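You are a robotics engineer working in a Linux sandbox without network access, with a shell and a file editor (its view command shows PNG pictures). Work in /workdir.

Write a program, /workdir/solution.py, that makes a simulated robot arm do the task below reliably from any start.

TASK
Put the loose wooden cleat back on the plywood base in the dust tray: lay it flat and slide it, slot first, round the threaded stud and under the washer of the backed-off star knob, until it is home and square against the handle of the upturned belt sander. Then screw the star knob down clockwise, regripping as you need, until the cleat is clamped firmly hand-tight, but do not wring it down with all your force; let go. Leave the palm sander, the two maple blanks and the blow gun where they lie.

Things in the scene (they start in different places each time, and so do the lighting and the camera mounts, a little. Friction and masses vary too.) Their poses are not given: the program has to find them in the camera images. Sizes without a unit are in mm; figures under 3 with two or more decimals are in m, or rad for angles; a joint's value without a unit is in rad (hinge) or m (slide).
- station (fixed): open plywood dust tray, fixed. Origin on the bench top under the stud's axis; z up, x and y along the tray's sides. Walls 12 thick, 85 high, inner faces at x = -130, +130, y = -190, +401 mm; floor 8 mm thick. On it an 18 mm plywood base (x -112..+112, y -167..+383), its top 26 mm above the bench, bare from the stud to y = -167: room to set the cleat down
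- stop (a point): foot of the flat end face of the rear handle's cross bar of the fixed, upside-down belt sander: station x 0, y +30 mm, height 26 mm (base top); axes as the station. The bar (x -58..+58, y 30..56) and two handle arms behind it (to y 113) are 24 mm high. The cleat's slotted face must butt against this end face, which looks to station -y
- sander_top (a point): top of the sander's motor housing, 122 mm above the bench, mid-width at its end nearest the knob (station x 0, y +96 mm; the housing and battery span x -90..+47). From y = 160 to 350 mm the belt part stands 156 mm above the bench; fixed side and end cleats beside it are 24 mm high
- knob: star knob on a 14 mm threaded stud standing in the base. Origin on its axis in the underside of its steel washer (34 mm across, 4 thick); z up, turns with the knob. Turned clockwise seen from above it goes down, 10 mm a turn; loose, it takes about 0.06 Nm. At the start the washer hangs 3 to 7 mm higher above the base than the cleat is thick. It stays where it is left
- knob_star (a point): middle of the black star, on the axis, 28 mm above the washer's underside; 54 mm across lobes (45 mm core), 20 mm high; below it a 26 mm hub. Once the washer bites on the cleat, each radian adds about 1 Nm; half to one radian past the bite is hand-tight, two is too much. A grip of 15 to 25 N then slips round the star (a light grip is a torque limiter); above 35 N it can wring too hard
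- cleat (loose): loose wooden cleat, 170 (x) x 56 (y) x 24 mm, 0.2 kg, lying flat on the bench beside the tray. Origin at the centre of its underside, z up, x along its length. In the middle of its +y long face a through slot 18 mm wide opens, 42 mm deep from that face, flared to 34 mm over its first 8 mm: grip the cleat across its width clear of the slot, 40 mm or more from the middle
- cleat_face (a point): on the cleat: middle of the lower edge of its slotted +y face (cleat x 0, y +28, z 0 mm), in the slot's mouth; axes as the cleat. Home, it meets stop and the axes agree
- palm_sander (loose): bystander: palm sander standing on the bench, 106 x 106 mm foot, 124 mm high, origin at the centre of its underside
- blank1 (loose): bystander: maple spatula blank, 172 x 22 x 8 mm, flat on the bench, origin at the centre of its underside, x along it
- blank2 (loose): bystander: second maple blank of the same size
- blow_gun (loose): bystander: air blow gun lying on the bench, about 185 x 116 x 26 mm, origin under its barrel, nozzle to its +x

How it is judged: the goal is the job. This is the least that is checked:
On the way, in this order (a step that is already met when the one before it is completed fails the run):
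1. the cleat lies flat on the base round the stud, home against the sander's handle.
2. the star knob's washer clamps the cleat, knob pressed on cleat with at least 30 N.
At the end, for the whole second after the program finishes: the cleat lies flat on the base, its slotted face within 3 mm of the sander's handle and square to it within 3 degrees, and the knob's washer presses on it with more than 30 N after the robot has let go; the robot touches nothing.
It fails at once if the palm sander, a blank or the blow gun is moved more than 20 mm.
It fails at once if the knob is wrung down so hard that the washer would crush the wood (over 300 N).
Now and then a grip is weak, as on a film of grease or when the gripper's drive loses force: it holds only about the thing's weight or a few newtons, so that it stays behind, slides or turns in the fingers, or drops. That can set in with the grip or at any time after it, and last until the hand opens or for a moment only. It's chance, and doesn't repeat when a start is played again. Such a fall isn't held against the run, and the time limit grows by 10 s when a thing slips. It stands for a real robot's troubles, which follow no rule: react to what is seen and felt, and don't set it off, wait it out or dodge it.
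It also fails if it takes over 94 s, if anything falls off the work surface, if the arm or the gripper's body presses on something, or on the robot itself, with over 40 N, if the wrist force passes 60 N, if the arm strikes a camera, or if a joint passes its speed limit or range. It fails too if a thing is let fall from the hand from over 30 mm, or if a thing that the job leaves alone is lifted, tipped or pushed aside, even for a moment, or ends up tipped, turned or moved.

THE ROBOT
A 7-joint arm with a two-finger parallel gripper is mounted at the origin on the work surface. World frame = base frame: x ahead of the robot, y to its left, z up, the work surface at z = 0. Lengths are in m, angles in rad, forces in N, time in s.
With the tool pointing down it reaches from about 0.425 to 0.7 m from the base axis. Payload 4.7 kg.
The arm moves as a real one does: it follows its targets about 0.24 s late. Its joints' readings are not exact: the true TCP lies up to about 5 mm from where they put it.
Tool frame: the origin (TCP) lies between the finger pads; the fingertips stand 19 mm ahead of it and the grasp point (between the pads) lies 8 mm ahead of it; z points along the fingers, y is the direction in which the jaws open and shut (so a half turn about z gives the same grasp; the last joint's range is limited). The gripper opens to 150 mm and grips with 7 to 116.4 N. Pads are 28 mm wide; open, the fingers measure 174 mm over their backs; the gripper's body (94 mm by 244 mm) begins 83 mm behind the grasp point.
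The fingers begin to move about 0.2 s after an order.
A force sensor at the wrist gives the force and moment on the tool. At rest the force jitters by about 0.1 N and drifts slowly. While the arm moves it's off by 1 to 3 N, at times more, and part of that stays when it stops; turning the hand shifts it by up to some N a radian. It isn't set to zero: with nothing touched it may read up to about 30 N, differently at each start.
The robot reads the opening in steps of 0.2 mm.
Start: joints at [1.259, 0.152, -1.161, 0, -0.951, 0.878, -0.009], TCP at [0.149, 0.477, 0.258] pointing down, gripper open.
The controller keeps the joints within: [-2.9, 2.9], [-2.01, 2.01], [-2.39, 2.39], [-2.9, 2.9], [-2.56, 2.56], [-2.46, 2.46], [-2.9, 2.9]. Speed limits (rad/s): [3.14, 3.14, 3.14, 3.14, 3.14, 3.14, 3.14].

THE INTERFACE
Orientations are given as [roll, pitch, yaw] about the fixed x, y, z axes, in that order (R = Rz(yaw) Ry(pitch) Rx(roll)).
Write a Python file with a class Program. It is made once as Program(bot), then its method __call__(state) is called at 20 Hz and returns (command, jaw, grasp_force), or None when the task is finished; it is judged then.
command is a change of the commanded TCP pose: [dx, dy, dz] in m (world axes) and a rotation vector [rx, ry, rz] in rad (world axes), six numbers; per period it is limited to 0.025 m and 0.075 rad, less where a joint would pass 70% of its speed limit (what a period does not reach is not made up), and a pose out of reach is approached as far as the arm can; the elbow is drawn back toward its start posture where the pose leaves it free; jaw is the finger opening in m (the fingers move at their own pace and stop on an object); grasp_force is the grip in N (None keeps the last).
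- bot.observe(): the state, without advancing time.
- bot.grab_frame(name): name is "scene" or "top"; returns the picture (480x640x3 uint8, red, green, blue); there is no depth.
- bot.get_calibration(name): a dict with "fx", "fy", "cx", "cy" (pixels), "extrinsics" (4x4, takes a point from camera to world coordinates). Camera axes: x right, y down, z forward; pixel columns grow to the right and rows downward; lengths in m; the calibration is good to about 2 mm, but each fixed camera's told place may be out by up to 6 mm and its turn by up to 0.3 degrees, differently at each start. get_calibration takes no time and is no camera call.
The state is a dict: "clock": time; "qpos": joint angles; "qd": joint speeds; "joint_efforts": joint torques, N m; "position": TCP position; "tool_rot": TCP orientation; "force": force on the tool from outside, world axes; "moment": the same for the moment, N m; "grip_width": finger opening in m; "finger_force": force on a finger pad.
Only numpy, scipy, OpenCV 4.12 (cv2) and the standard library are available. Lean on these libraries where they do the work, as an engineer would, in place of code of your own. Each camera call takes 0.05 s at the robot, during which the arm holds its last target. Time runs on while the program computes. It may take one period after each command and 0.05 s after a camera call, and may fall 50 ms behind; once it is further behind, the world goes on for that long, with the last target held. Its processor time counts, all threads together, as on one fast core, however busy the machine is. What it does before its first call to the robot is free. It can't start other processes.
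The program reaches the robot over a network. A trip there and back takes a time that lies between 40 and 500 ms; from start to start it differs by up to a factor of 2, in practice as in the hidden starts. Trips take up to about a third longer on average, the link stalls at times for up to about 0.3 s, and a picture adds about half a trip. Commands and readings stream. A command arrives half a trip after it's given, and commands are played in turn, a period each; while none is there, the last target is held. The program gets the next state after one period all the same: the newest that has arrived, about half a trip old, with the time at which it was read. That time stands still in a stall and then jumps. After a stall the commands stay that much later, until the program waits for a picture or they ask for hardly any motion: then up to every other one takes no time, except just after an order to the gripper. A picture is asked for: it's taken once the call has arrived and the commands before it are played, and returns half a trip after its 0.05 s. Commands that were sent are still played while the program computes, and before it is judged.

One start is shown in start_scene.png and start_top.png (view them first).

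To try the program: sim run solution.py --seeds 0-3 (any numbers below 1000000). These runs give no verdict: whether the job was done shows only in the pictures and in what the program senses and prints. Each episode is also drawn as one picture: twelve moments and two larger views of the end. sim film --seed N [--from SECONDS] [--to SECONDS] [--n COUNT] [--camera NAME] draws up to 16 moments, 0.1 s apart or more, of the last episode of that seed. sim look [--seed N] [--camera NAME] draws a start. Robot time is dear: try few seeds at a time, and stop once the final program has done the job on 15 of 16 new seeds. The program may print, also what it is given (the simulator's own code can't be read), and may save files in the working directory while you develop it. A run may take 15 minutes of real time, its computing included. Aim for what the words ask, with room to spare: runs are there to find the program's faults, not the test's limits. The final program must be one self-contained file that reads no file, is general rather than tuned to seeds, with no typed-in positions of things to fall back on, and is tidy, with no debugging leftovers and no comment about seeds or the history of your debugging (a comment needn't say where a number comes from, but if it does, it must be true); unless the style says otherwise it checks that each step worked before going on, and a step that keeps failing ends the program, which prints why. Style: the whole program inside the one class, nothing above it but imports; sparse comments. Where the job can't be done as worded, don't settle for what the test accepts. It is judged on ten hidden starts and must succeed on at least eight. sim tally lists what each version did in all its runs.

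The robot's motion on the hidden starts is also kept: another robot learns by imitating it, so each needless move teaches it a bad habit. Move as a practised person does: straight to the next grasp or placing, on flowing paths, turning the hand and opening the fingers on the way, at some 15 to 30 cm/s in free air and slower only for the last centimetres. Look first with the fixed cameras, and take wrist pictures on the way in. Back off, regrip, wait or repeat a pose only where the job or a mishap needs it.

View /workdir/start_scene.png

View /workdir/start_top.png

```bash
cd /workdir; ls -la; sim --help; sim run --help; sim look --help; sim film --help; nproc; python3 -c "import matplotlib, PIL"
```

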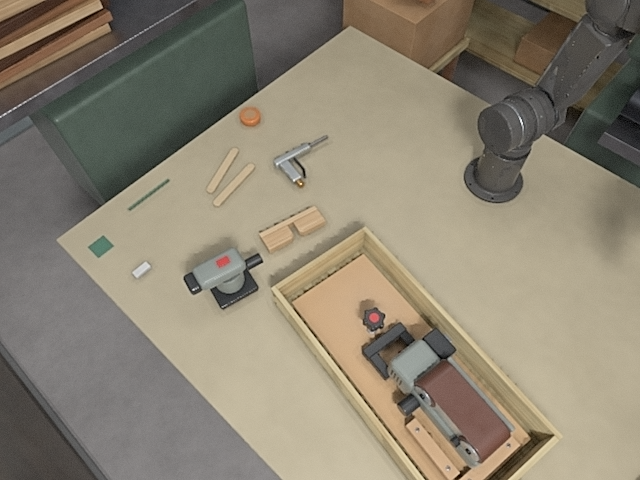

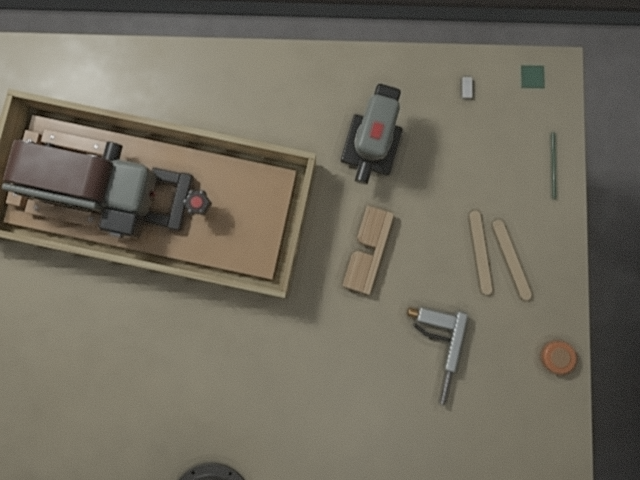

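```text
total 832
drwxr-xr-x  3 agent agent   4096 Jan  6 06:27 .
drwxr-xr-x 23 root  root    4096 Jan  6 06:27 ..
drwxr-xr-x  2 agent agent   4096 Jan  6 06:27 pics
-rw-r--r--  1 agent agent 435405 Jan  1  1970 start_scene.png
-rw-r--r--  1 agent agent 398191 Jan  1  1970 start_top.png
usage: sim [-h] {run,look,film,tally} ...

positional arguments:
  {run,look,film,tally}

options:
  -h, --help            show this help message and exit
usage: sim run [-h] [--seeds SEEDS] [--film] program

positional arguments:
  program

options:
  -h, --help     show this help message and exit
  --seeds SEEDS
  --film
usage: sim look [-h] [--seed SEED] [--camera CAMERA]

options:
  -h, --help       show this help message and exit
  --seed SEED
  --camera CAMERA
usage: sim film [-h] [--seed SEED] [--from START] [--to STOP] [--n N]
                [--camera CAMERA]

options:
  -h, --help       show this help message and exit
  --seed SEED
  --from START
  --to STOP
  --n N
  --camera CAMERA
4
Traceback (most recent call last):
  File "<string>", line 1, in <module>
    import matplotlib, PIL
ModuleNotFoundError: No module named 'matplotlib'
```

```bash
cd /workdir; time sim look --seed 1; sim look --seed 2 --camera top; ls -la pics; sim tally
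```

```text
picture: /workdir/pics/look_1.png
picture: /workdir/pics/look_2.png
total 828
drwxr-xr-x 2 agent agent   4096 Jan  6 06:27 .
drwxr-xr-x 3 agent agent   4096 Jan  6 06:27 ..
-rw-r--r-- 1 agent agent 439402 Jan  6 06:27 look_1.png
-rw-r--r-- 1 agent agent 397217 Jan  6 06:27 look_2.png
no runs yet

real	0m3.833s
user	0m0.054s
sys	0m0.000s
```

```bash
cd /workdir; mkdir -p data; cat > probe.py <<'E'
import numpy as np, pickle, os, time
class Program:
    def __init__(s, bot):
        s.bot=bot
    def __call__(s, st):
        d={'st':st}
        for n in ('top','scene'):
            d[n]=s.bot.grab_frame(n); d[n+'_cal']=s.bot.get_calibration(n)
            print(n, s.bot.observe()['clock'])
        d['top2']=s.bot.grab_frame('top')
        name='data/p_%d.pkl'%(time.time()*1000)
        pickle.dump(d,open(name,'wb'))
        print(name, st, d['top_cal'], d['scene_cal'])
        return None
E
time sim run probe.py --seeds 0-3; ls data pics
```

```text
seed 0: ran (1.77 s)
  peaks (forces smoothed over 0.04 s; joint_speed as a share of its limit): {'wrist_N': 0.1, 'joint_speed': 0.0}
  printed:
    top 0.1167
    scene 0.25
    data/p_1799216883982.pkl {'clock': 0.0, 'qpos': array([ 1.2580186 ,  0.15836704, -1.1609059 ,  0.00443505, -0.95600384,
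            0.87582576, -0.00928874]), 'qd': array([-0.00134449, -0.00029563,  0.00107006, -0.00012378,  0.00069672,
            0.00151028,  0.00013311]), 'joint_efforts': array([-5.04019469e-03, -2.88434520e+01,  3.46472699e+01, -8.90432683e-01,
            2.71407997e+00,  1.54833994e-02,  4.97168135e-03]), 'position': array([0.14728026, 0.47653326, 0.2536017 ]), 'tool_rot': array([ 3.13720884, -0.00946712, -1.87314035]), 'force': array([  7.44478356,  14.57674668, -24.43313769]), 'moment': array([ 0.63529319, -0.06693978,  0.15155042]), 'finger_force': 0.0, 'grip_width': 0.149885} {'fx': 619.9664330694131, 'fy': 619.9664330694131, 'cx': 319.636666753529, 'cy': 228.974521143748, 'extrinsics': array([[-0.00732911, -0.99136607,  0.13091831,  0.38931791],
           [-0.99997133,  0.00701701, -0.00284512, -0.20947742],
           [ 0.0019019 , -0.13093541, -0.99138908,  1.22822924],
           [ 0.        ,  0.        ,  0.        ,  1.        ]])} {'fx': 497.0677503801788, 'fy': 497.0677503801788, 'cx': 317.0334037839349, 'cy': 240.91240781428155, 'extrinsics': array([[-0.74049166,  0.58306547, -0.33422561,  0.93325433],
           [ 0.67202534,  0.64783128, -0.35874305,  0.24513822],
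           [ 0.00735112, -0.49025431, -0.87154843,  1.16062865],
           [ 0.        ,  0.        ,  0.        ,  1.        ]])}
seed 1: ran (1.68 s)
  peaks (forces smoothed over 0.04 s; joint_speed as a share of its limit): {'wrist_N': 0.1, 'joint_speed': 0.0}
  printed:
    top 0.1
    scene 0.2167
    data/p_1799216882925.pkl {'clock': 0.0, 'qpos': array([ 1.25803493,  0.15838201, -1.16092867,  0.00441879, -0.95599923,
            0.87586895, -0.00932101]), 'qd': array([-0.00115377,  0.00018874,  0.00355841,  0.00100453,  0.00086044,
            0.00052027,  0.00050677]), 'joint_efforts': array([-4.31192896e-03, -2.88380330e+01,  3.46498750e+01, -8.83981983e-01,
            2.71890713e+00,  1.75646708e-02,  4.88683457e-03]), 'position': array([0.14727289, 0.4765144 , 0.25358469]), 'tool_rot': array([ 3.13722352, -0.00954346, -1.87309576]), 'force': array([  2.24472547, -13.70544843,  -6.29526189]), 'moment': array([ 0.02503943, -0.07842203,  0.16191052]), 'finger_force': 0.0, 'grip_width': 0.149885} {'fx': 619.9664330694131, 'fy': 619.9664330694131, 'cx': 319.636666753529, 'cy': 228.974521143748, 'extrinsics': array([[-2.00016588e-02, -9.89961725e-01,  1.39913249e-01,
             3.71811891e-01],
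           [-9.99793566e-01,  2.03046900e-02,  7.38573506e-04,
            -1.98904870e-01],
           [-3.57205464e-03, -1.39869593e-01, -9.90163490e-01,
             1.24928864e+00],
           [ 0.00000000e+00,  0.00000000e+00,  0.00000000e+00,
             1.00000000e+00]])} {'fx': 497.0677503801788, 'fy': 497.0677503801788, 'cx': 317.0334037839349, 'cy': 240.91240781428155, 'extrinsics': array([[-0.71361689,  0.61027569, -0.34396876,  0.93604775],
           [ 0.70052198,  0.62478414, -0.3448387 ,  0.22372446],
           [ 0.00445955, -0.4870404 , -0.87336806,  1.12225408],
           [ 0.        ,  0.        ,  0.        ,  1.        ]])}
seed 2: ran (1.79 s)
  peaks (forces smoothed over 0.04 s; joint_speed as a share of its limit): {'wrist_N': 0.1, 'joint_speed': 0.0}
  printed:
    top 0.2083
    scene 0.35
    data/p_1799216883300.pkl {'clock': 0.0, 'qpos': array([ 1.25805691,  0.15838257, -1.16091817,  0.00443352, -0.956017  ,
            0.87588205, -0.00931013]), 'qd': array([ 0.0007728 ,  0.00070912,  0.00293183, -0.00107462,  0.00069943,
           -0.00014522,  0.00010361]), 'joint_efforts': array([-5.13795532e-03, -2.88430070e+01,  3.46417759e+01, -8.90491791e-01,
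            2.71556456e+00,  1.58511785e-02, -8.89811645e-04]), 'position': array([0.14725385, 0.47651149, 0.25358758]), 'tool_rot': array([ 3.13720917, -0.00956428, -1.87308073]), 'force': array([ -0.55423234,  -5.37965624, -20.91703094]), 'moment': array([-0.08219682, -0.29290509,  0.07609728]), 'finger_force': 0.0, 'grip_width': 0.149885} {'fx': 619.9664330694131, 'fy': 619.9664330694131, 'cx': 319.636666753529, 'cy': 228.974521143748, 'extrinsics': array([[ 0.01449706, -0.99068572,  0.1353944 ,  0.38324129],
           [-0.99953583, -0.017987  , -0.0245884 , -0.18194956],
           [ 0.02679471, -0.13497509, -0.99048663,  1.25459804],
           [ 0.        ,  0.        ,  0.        ,  1.        ]])} {'fx': 497.0677503801788, 'fy': 497.0677503801788, 'cx': 317.0334037839349, 'cy': 240.91240781428155, 'extrinsics': array([[-0.73106312,  0.59417471, -0.33541486,  0.95256265],
           [ 0.68221105,  0.62817353, -0.37414716,  0.25129514],
           [-0.01161004, -0.50234891, -0.86458706,  1.14639791],
           [ 0.        ,  0.        ,  0.        ,  1.        ]])}
seed 3: ran (1.74 s)
  peaks (forces smoothed over 0.04 s; joint_speed as a share of its limit): {'wrist_N': 0.1, 'joint_speed': 0.0}
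  printed:
    top 0.1167
    scene 0.275
    data/p_1799216883956.pkl {'clock': 0.0, 'qpos': array([ 1.25804107,  0.15837963, -1.16093448,  0.00443167, -0.95597725,
            0.87586035, -0.00930498]), 'qd': array([ 9.19959062e-05,  9.66528616e-04,  1.89283096e-03, -7.70952472e-04,
            6.75438567e-05, -1.26330898e-03, -6.64775253e-05]), 'joint_efforts': array([ 3.63730664e-04, -2.88406929e+01,  3.46446051e+01, -8.95440697e-01,
            2.71542367e+00,  1.89964955e-02,  6.01780067e-03]), 'position': array([0.14726789, 0.47652671, 0.25358507]), 'tool_rot': array([ 3.13721145, -0.00951624, -1.87310246]), 'force': array([ 6.82223898, -0.14014549,  0.41695562]), 'moment': array([-0.00737901, -0.0880381 ,  0.04546637]), 'finger_force': 0.0, 'grip_width': 0.149885} {'fx': 619.9664330694131, 'fy': 619.9664330694131, 'cx': 319.636666753529, 'cy': 228.974521143748, 'extrinsics': array([[ 0.02330803, -0.99417847,  0.10519465,  0.396271  ],
           [-0.99969857, -0.0223661 ,  0.01012509, -0.19874782],
           [-0.00771335, -0.10539894, -0.9944001 ,  1.25550838],
           [ 0.        ,  0.        ,  0.        ,  1.        ]])} {'fx': 497.0677503801788, 'fy': 497.0677503801788, 'cx': 317.0334037839349, 'cy': 240.91240781428155, 'extrinsics': array([[-0.72858443,  0.5967516 , -0.33623246,  0.95178648],
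           [ 0.68493651,  0.63103961, -0.36421284,  0.23585441],
           [-0.0051686 , -0.49565769, -0.86850259,  1.1476728 ],
           [ 0.        ,  0.        ,  0.        ,  1.        ]])}
4 run
data:
p_1799216882925.pkl
p_1799216883300.pkl
p_1799216883956.pkl
p_1799216883982.pkl

pics:
look_1.png
look_2.png

real	0m8.166s
user	0m0.037s
sys	0m0.012s
```

```bash
cd /workdir; sed -i 's/print(name, st.*/print(name)/; /print(n, s.bot/d' probe.py; sim run probe.py --seeds 4-19 | grep -c data/; cat > mont.py <<'E'
import pickle,glob,cv2,numpy as np
D=[pickle.load(open(f,'rb')) for f in sorted(glob.glob('data/p_*.pkl'))]
for n in('top','scene'):
  for k in range(2):
    ims=[d[n][:,:,::-1] for d in D[k*9:k*9+9]]
    cv2.imwrite(f'pics/m_{n}{k}.png',np.vstack([np.hstack(ims[i*3:i*3+3]) for i in range(3)]))
E
python3 mont.py; ls pics
```

View /workdir/pics/m_top0.png

View /workdir/pics/m_scene0.png

View /workdir/pics/m_top1.png

```text
16
look_1.png
look_2.png
m_scene0.png
m_scene1.png
m_top0.png
m_top1.png
```

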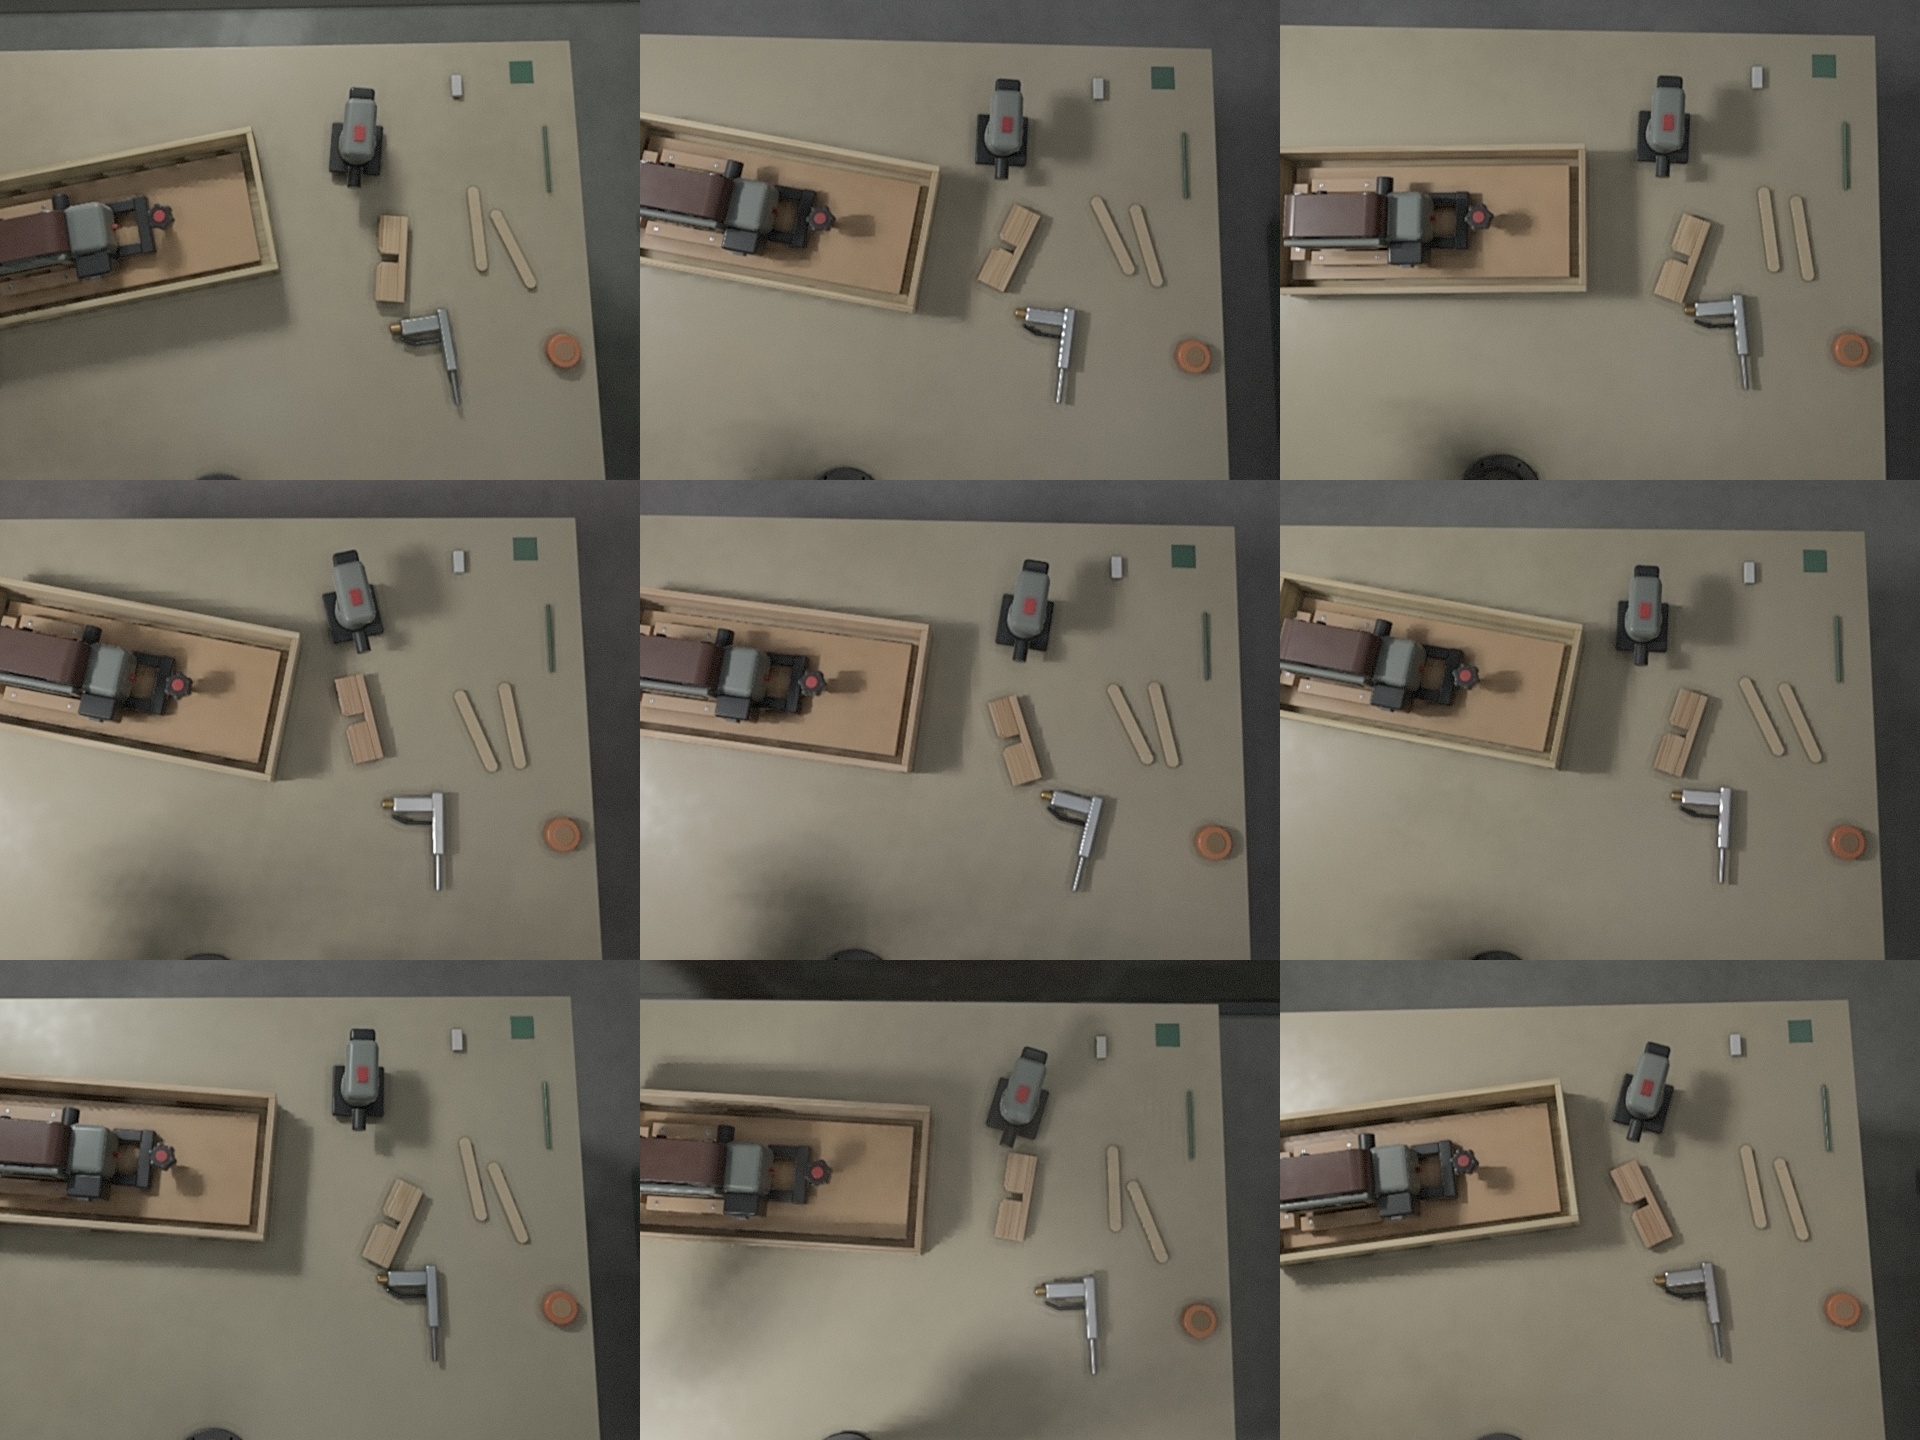

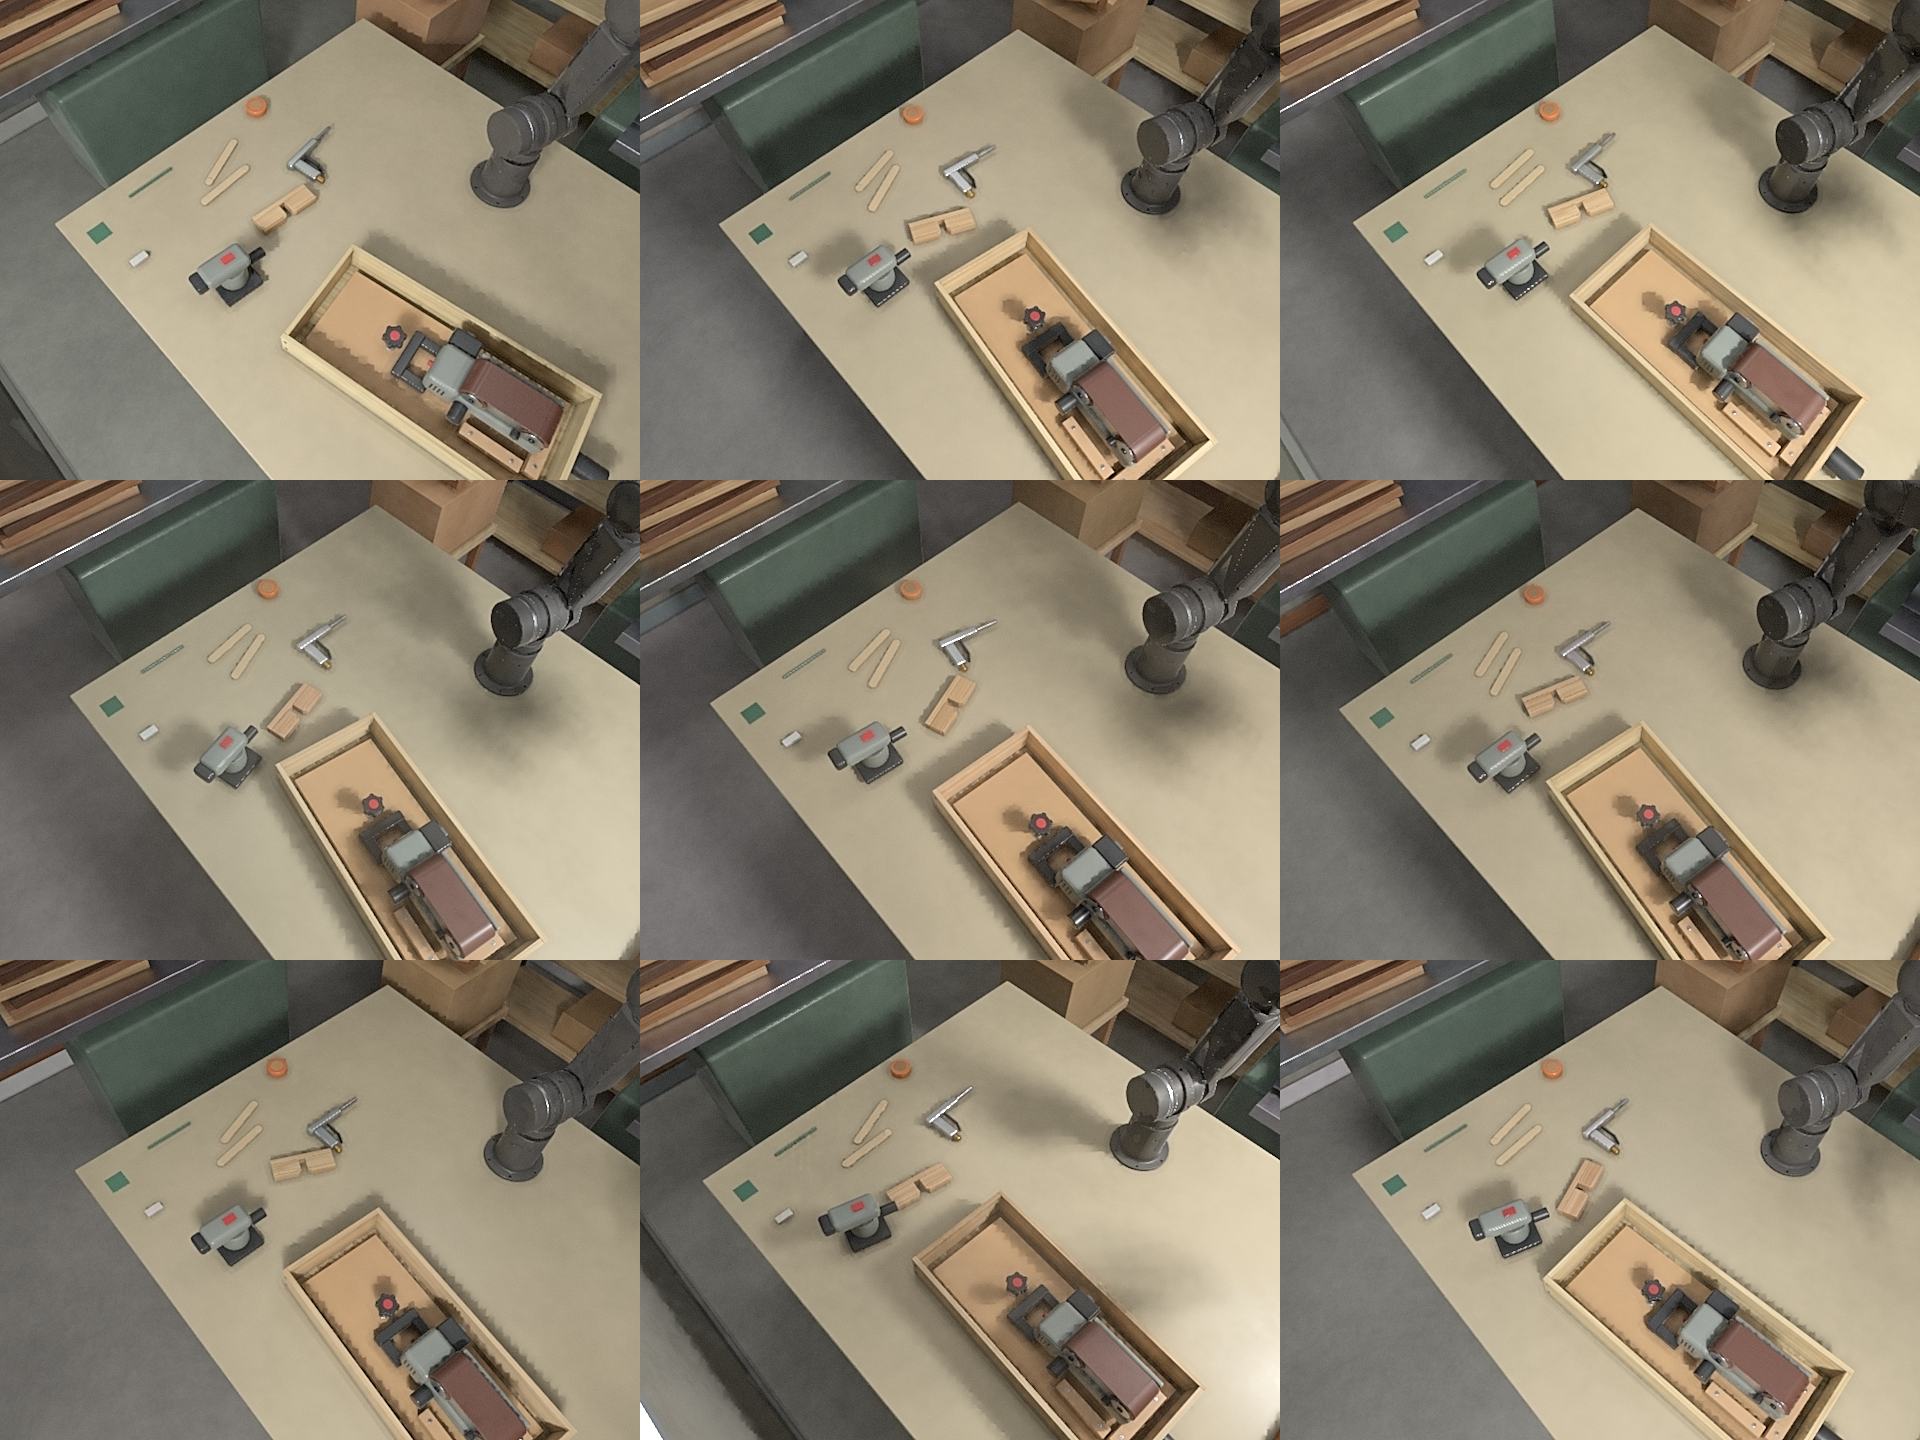

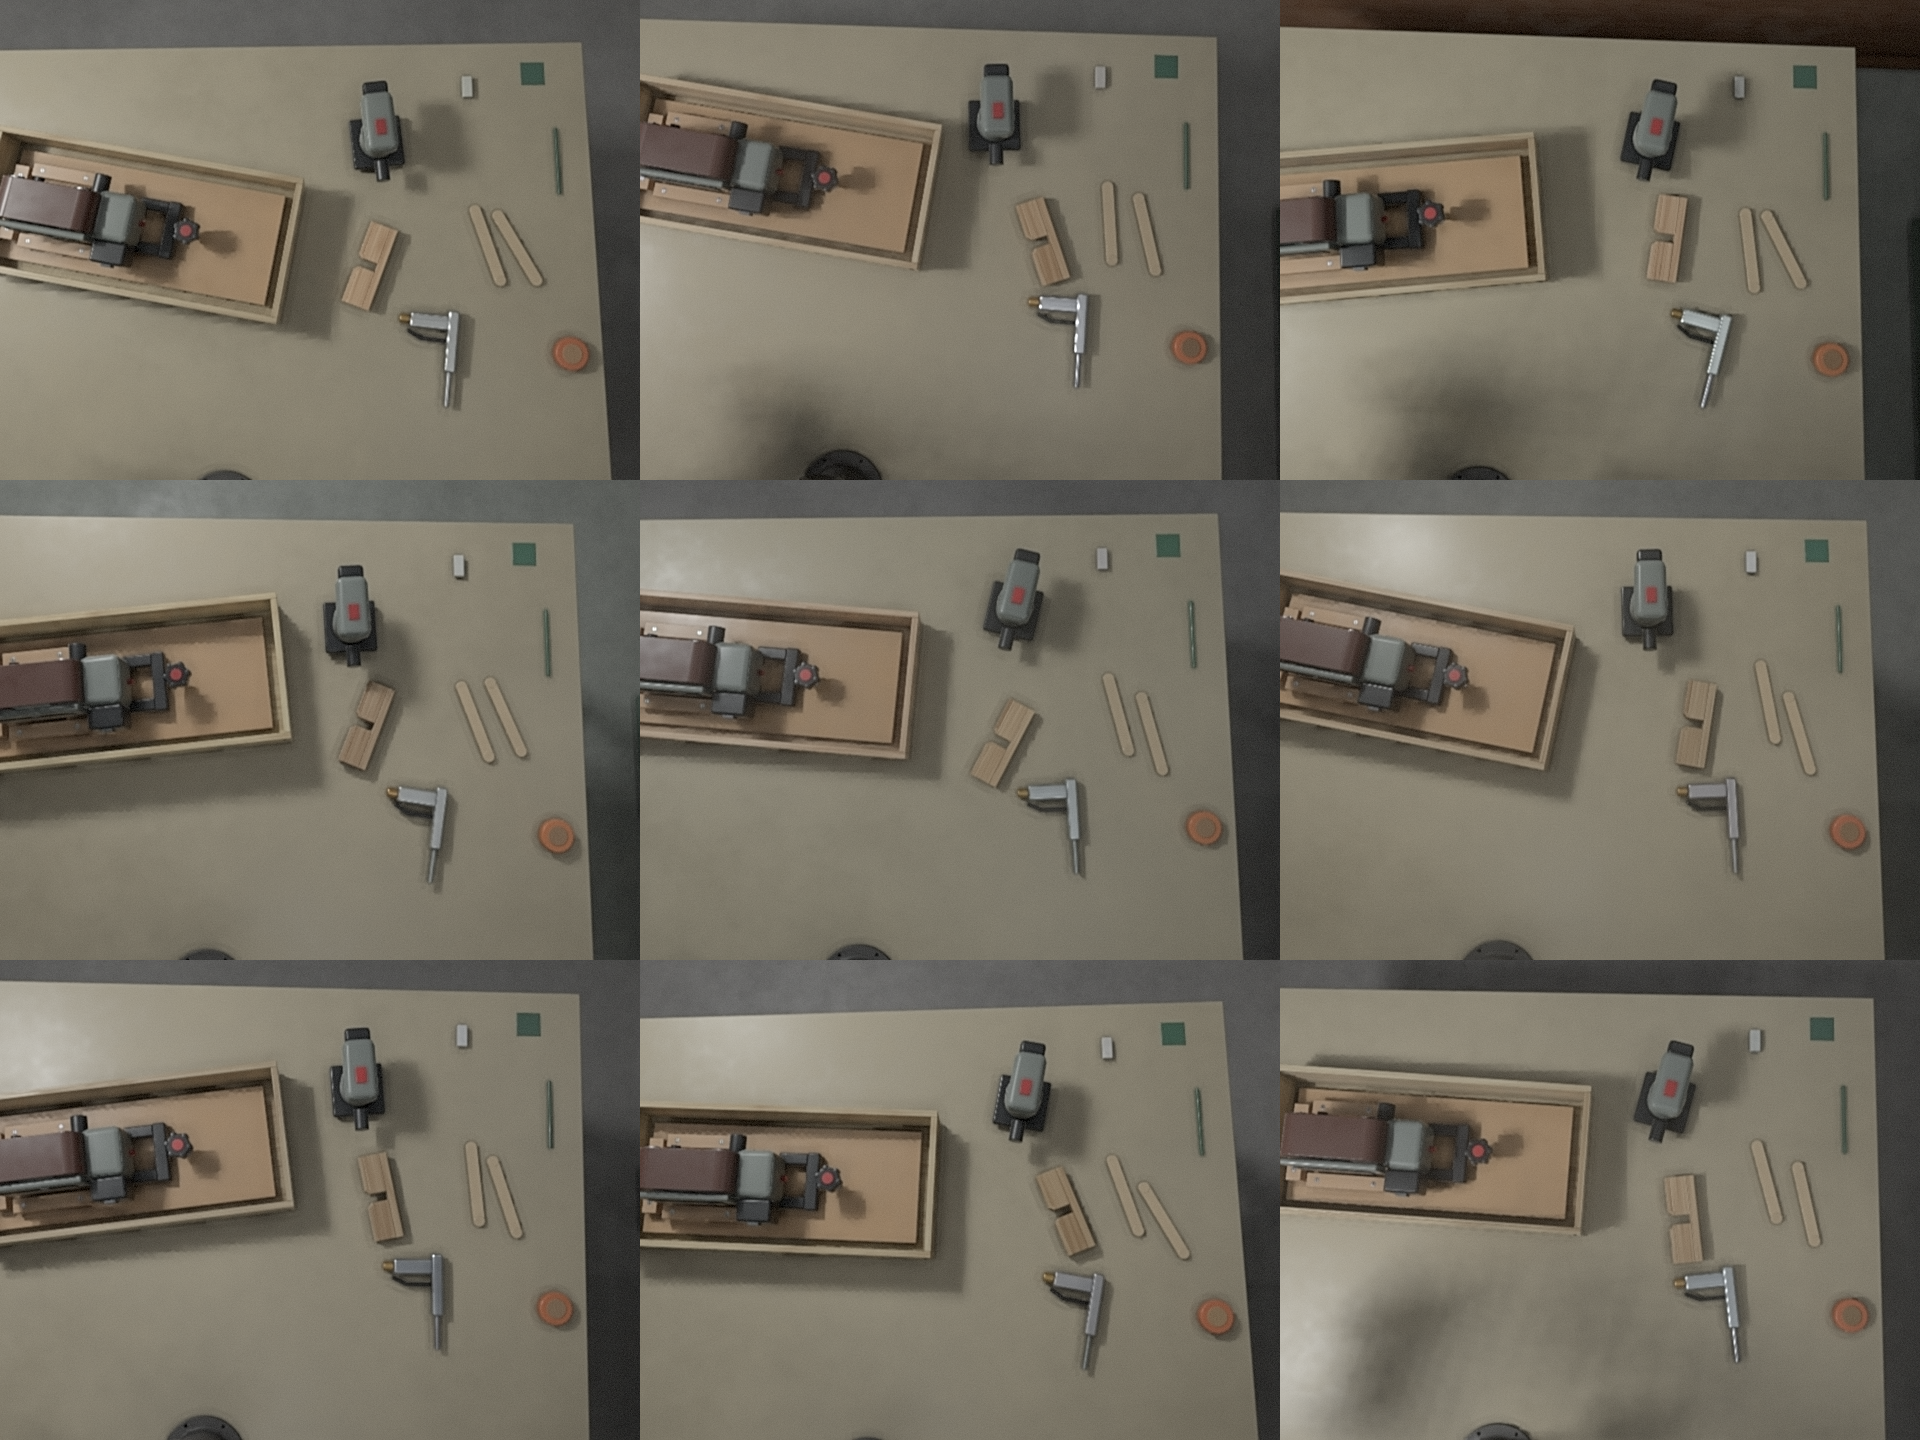

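```bash
cd /workdir; cat > ortho.py <<'E'
import pickle,glob,cv2,numpy as np
D=[pickle.load(open(f,'rb')) for f in sorted(glob.glob('data/p_*.pkl'))]
def proj(c,P):
    T=np.linalg.inv(c['extrinsics']);q=P@T[:3,:3].T+T[:3,3]
    return np.stack([c['fx']*q[...,0]/q[...,2]+c['cx'],c['fy']*q[...,1]/q[...,2]+c['cy']],-1)
def ortho(im,c,z,x0,x1,y0,y1,r):
    X,Y=np.meshgrid(np.arange(x1,x0,-r),np.arange(y1,y0,-r),indexing='ij')
    uv=proj(c,np.stack([X,Y,X*0+z],-1)).astype(np.float32)
    return cv2.remap(im,uv[...,0],uv[...,1],cv2.INTER_CUBIC)
if __name__=='__main__':
  d=D[2]
  a=cv2.resize(d['top'][110:330,90:450,::-1],None,fx=4,fy=4,interpolation=cv2.INTER_CUBIC)
  b=cv2.resize(d['scene'][170:390,200:560,::-1],None,fx=4,fy=4,interpolation=cv2.INTER_CUBIC)
  cv2.imwrite('pics/z.png',np.vstack([a,b]))
E
python3 ortho.py
```

View /workdir/pics/z.png

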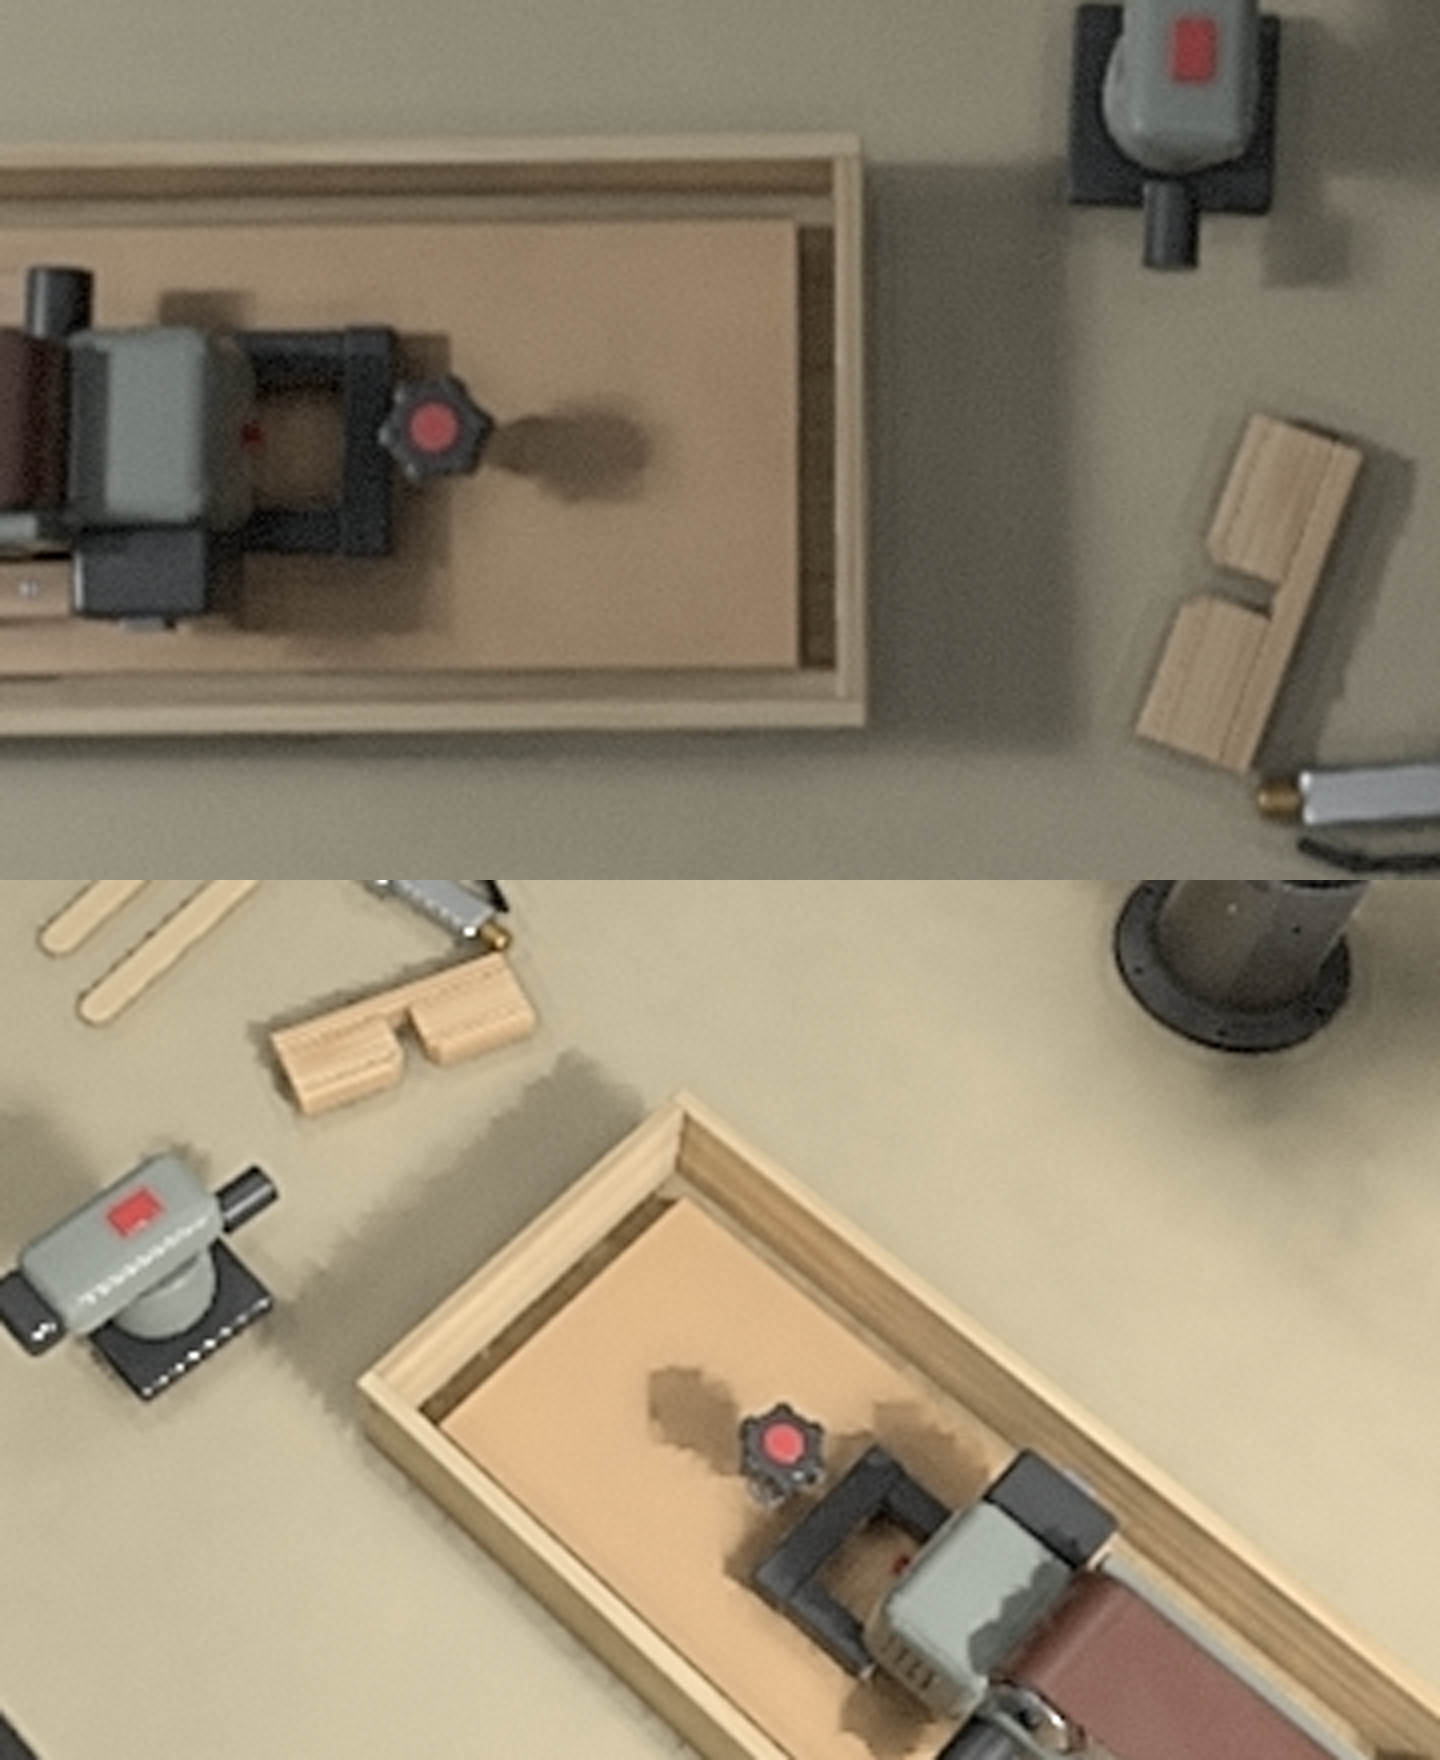

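```bash
cd /workdir; cat > t1.py <<'E'
from ortho import *
rows=[]
for i in (0,2,7,12):
  r=[]
  for n in('top','scene'):
    o=ortho(D[i][n],D[i][n+'_cal'],0.024,0.33,0.72,-0.5,0.25,0.0016)
    f=cv2.GaussianBlur(o.astype(np.float32),(0,0),0.7)+4
    rg=np.log(f[...,0]/f[...,1]); 
    r+= [o[:,:,::-1], cv2.cvtColor(np.clip(rg*700,0,255).astype(np.uint8),cv2.COLOR_GRAY2BGR)]
  rows.append(np.hstack(r))
cv2.imwrite('pics/z.png',np.vstack(rows))
E
python3 t1.py
```

View /workdir/pics/z.png

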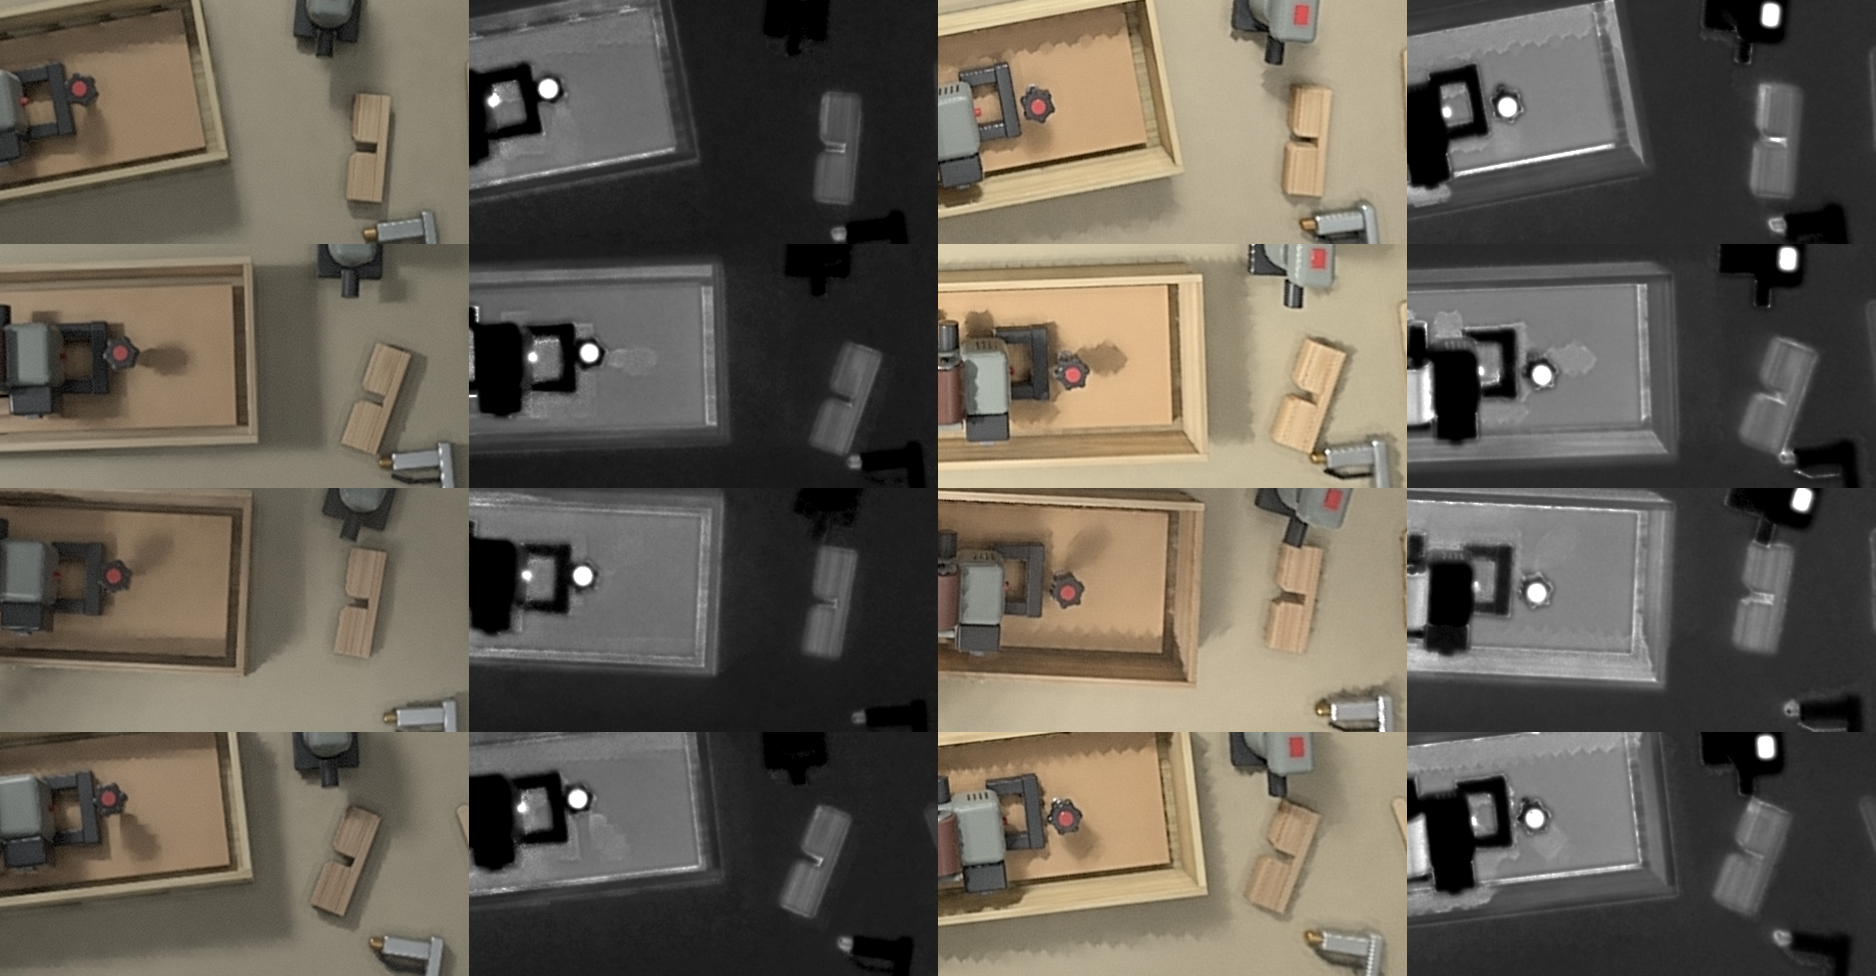

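```bash
cd /workdir; cat > vis.py <<'E'
import cv2
import numpy as np
from scipy import ndimage, optimize
from scipy.spatial.transform import Rotation


class Vis:
    BASE, THICK, CAP_Z, WALL = 0.026, 0.024, 0.094, 0.085
    OUTLINE = np.array([(-85, -28), (85, -28), (85, 28), (17, 28), (9, 20), (9, -14), (-9, -14),
                        (-9, 20), (-17, 28), (-85, 28)]) / 1000

    def view(self, rgb, cal):
        rgb = cv2.GaussianBlur(rgb.astype(np.float32), (0, 0), 0.6)
        log = np.log(rgb + 6)
        return dict(cal, light=log.mean(2), red=log[..., 0] - log[..., 1], warm=log[..., 0] - log[..., 2], eye=cal["extrinsics"][:3, 3])

    @staticmethod
    def turn(yaw):
        c, s = np.cos(yaw), np.sin(yaw)
        return np.array([[c, -s, 0], [s, c, 0], [0, 0, 1]])

    def place(self, pose, points):
        return np.asarray(points, float) @ self.turn(pose[2]).T + [pose[0], pose[1], 0]

    @staticmethod
    def project(view, points):
        q = (points - view["eye"]) @ view["extrinsics"][:3, :3]
        return q[..., :2] / q[..., 2:] * [view["fx"], view["fy"]] + [view["cx"], view["cy"]]

    @staticmethod
    def unproject(view, pixel, z):
        ray = view["extrinsics"][:3, :3] @ [(pixel[0] - view["cx"]) / view["fx"], (pixel[1] - view["cy"]) / view["fy"], 1]
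        return view["eye"] + ray * (z - view["eye"][2]) / ray[2]

    def sample(self, view, channel, points):
        uv = self.project(view, points)
        return ndimage.map_coordinates(view[channel], [uv[..., 1], uv[..., 0]], order=1, mode="nearest")

    @staticmethod
    def trace(corners, z, step=0.004):
        points, normals = [], []
        for a, b in zip(corners[:-1], corners[1:]):
            a, b = np.array([*a, z]), np.array([*b, z])
            length = np.linalg.norm(b - a)
            n = max(int(length / step), 1)
            points += [a + (b - a) * (k + 0.5) / n for k in range(n)]
            normals += [np.cross(b - a, [0, 0, 1]) / length] * n
        return np.array(points), np.array(normals)

    def contrast(self, view, pose, edges, reach=0.0015):
        points, normals = edges
        sides = self.place(pose, [points + reach * normals, points - reach * normals])
        light, red = self.sample(view, "light", sides), self.sample(view, "red", sides)
        step = np.hypot(light[0] - light[1], 3 * (red[0] - red[1]))
        return np.mean(step / (step + 0.25))

    def refine(self, view, pose, edges):
        for reach in (0.003, 0.0015):
            start = pose + np.vstack([np.zeros(3), np.diag([reach, reach, reach * 10])])
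            fit = optimize.minimize(lambda p: -self.contrast(view, p, edges, reach), pose, method="Nelder-Mead",
                                    options=dict(initial_simplex=start, xatol=2e-4, fatol=1e-3, maxfev=90))
            pose = fit.x
        return pose, -fit.fun

    def find_knob(self, view):
        count, _, stats, centres = cv2.connectedComponentsWithStats((view["red"] > 0.55).astype(np.uint8))
        a = np.linspace(0, 2 * np.pi, 72, endpoint=False)
        ring = np.stack([np.cos(a), np.sin(a), 0 * a], 1)
        best, found = 0.3, None
        for k in range(1, count):
            if 25 < stats[k, cv2.CC_STAT_AREA] < 250:
                p = self.unproject(view, centres[k], self.CAP_Z)
                cap = self.sample(view, "red", p + 0.007 * ring).min() - self.sample(view, "red", p + 0.019 * ring).max()
                dark = np.median(self.sample(view, "light", p + 0.036 * ring) - self.sample(view, "light", p + 0.018 * ring))
                if min(cap, dark) > best:
                    best, found = min(cap, dark), p
        return found

    def find_lobes(self, view, knob):
        a = np.linspace(0, 2 * np.pi, 72, endpoint=False)
        ring = np.stack([np.cos(a), np.sin(a), 0 * a], 1)
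        rim = sum(self.sample(view, "light", knob - [0, 0, 0.003] + r * ring) for r in (0.0235, 0.025, 0.0265))
        return -np.mean(rim * np.exp(6j * a))

    def find_station(self, view, knob):
        parts = [self.trace([(-x, 0.2), (-x, y), (x, y), (x, 0.2)], z, 0.008)
                 for x, y, z in ((0.142, -0.202, self.WALL), (0.130, -0.190, self.WALL), (0.112, -0.167, self.BASE))]
        edges = [np.vstack(p) for p in zip(*parts)]
        bar = self.trace([(-0.05, 0.045), (0.05, 0.045)], self.BASE + self.THICK)[0]
        poses = [np.array([knob[0], knob[1], yaw]) for yaw in np.radians(np.arange(-180, 180, 1.5))]
        poses.sort(key=lambda p: self.sample(view, "warm", self.place(p, bar)).mean())
        pose = max(poses[:40], key=lambda p: self.contrast(view, p, edges, 0.004))
        return self.refine(view, pose, edges)

    def cleat_edges(self, view, pose, z):
        points, normals = self.trace([*self.OUTLINE, self.OUTLINE[0]], z + self.THICK, 0.003)
        toward = view["eye"] - self.place(pose, points)
        seen = (np.sum(normals @ self.turn(pose[2]).T * toward, 1) > 0.15) & (np.abs(points[:, 0]) > 0.017)
        return np.vstack([points, points[seen] - [0, 0, self.THICK]]), np.vstack([normals, normals[seen]])

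    def find_cleat(self, view, station):
        cell = 0.004
        corners = np.array([self.unproject(view, p, self.THICK) for p in ((0, 0), (639, 0), (0, 479), (639, 479))])
        x, y = np.meshgrid(np.arange(0.1, 0.85, cell), np.arange(-0.7, 0.7, cell))
        grid = np.stack([x, y, np.full_like(x, self.THICK)], -1)
        red = self.sample(view, "red", grid)
        wood = ((red > np.median(red) + 0.06) & (red < 0.45)).astype(np.uint8)
        best = None
        for c in cv2.findContours(cv2.morphologyEx(wood,cv2.MORPH_OPEN,np.ones((5,5),np.uint8)), cv2.RETR_EXTERNAL, cv2.CHAIN_APPROX_SIMPLE)[0]:
            (u, v), (w, h), ang = cv2.minAreaRect(c)
            err = abs(max(w, h) * cell - 0.17) + abs(min(w, h) * cell - 0.058)
            if best is None or err < best[0]:
                best = err, np.array([0.1 + u * cell, -0.7 + v * cell, np.radians(ang + (90 if h > w else 0))])
        fits = [self.refine(view, p, self.cleat_edges(view, p, 0)) for p in (best[1], best[1] + [0, 0, np.pi])]
        return max(fits, key=lambda f: f[1]),min(f[1] for f in fits)
E
cat > t2.py <<'E'
from ortho import *
from vis import Vis
import time
np.set_printoptions(precision=1,suppress=True,linewidth=200)
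V=Vis();S=np.array([1000,1000,57.3])
w=lambda p:np.array([p[0],p[1],(p[2]+np.pi)%(2*np.pi)-np.pi])
for i,d in enumerate(D):
    R=[];t=time.time()
    for n in('top','scene'):
        v=V.view(d[n],d[n+'_cal']);k=V.find_knob(v);s,sc=V.find_station(v,k);(c,cc),c2=V.find_cleat(v,s);l=V.find_lobes(v,k)
        R.append((k,w(s),w(c),l,sc,cc,c2))
    a,b=R
    print(i,'st',a[1]*S,'cl',a[2]*S,'dst',(b[1]-a[1])*S,'dcl',w(b[2]-a[2])*S,'k-s',(a[0][:2]-a[1][:2])*1e3,(b[0][:2]-b[1][:2])*1e3,'lob',np.angle([a[3],b[3]])/6*57.3,'%.2f %.2f %.2f %.2f %.2f %.2f'%(a[4:]+b[4:]),'%.2f'%(time.time()-t))
E
python3 t2.py
```

```text
0 st [566.5 105.8  10.3] cl [ 484.6 -339.1   -5. ] dst [ 8.2 -5.3  0. ] dcl [ 9.8  6.8 -0.2] k-s [ 0.1 -0.2] [-0.6 -2. ] lob [14.9 16.5] 0.54 0.53 0.47 0.42 0.27 0.27 0.95
Traceback (most recent call last):
  File "/workdir/t2.py", line 10, in <module>
    v=V.view(d[n],d[n+'_cal']);k=V.find_knob(v);s,sc=V.find_station(v,k);(c,cc),c2=V.find_cleat(v,s);l=V.find_lobes(v,k)
                                                     ~~~~~~~~~~~~~~^^^^^
  File "/workdir/vis.py", line 90, in find_station
    poses = [np.array([knob[0], knob[1], yaw]) for yaw in np.radians(np.arange(-180, 180, 1.5))]
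                       ~~~~^^^
TypeError: 'NoneType' object is not subscriptable
```

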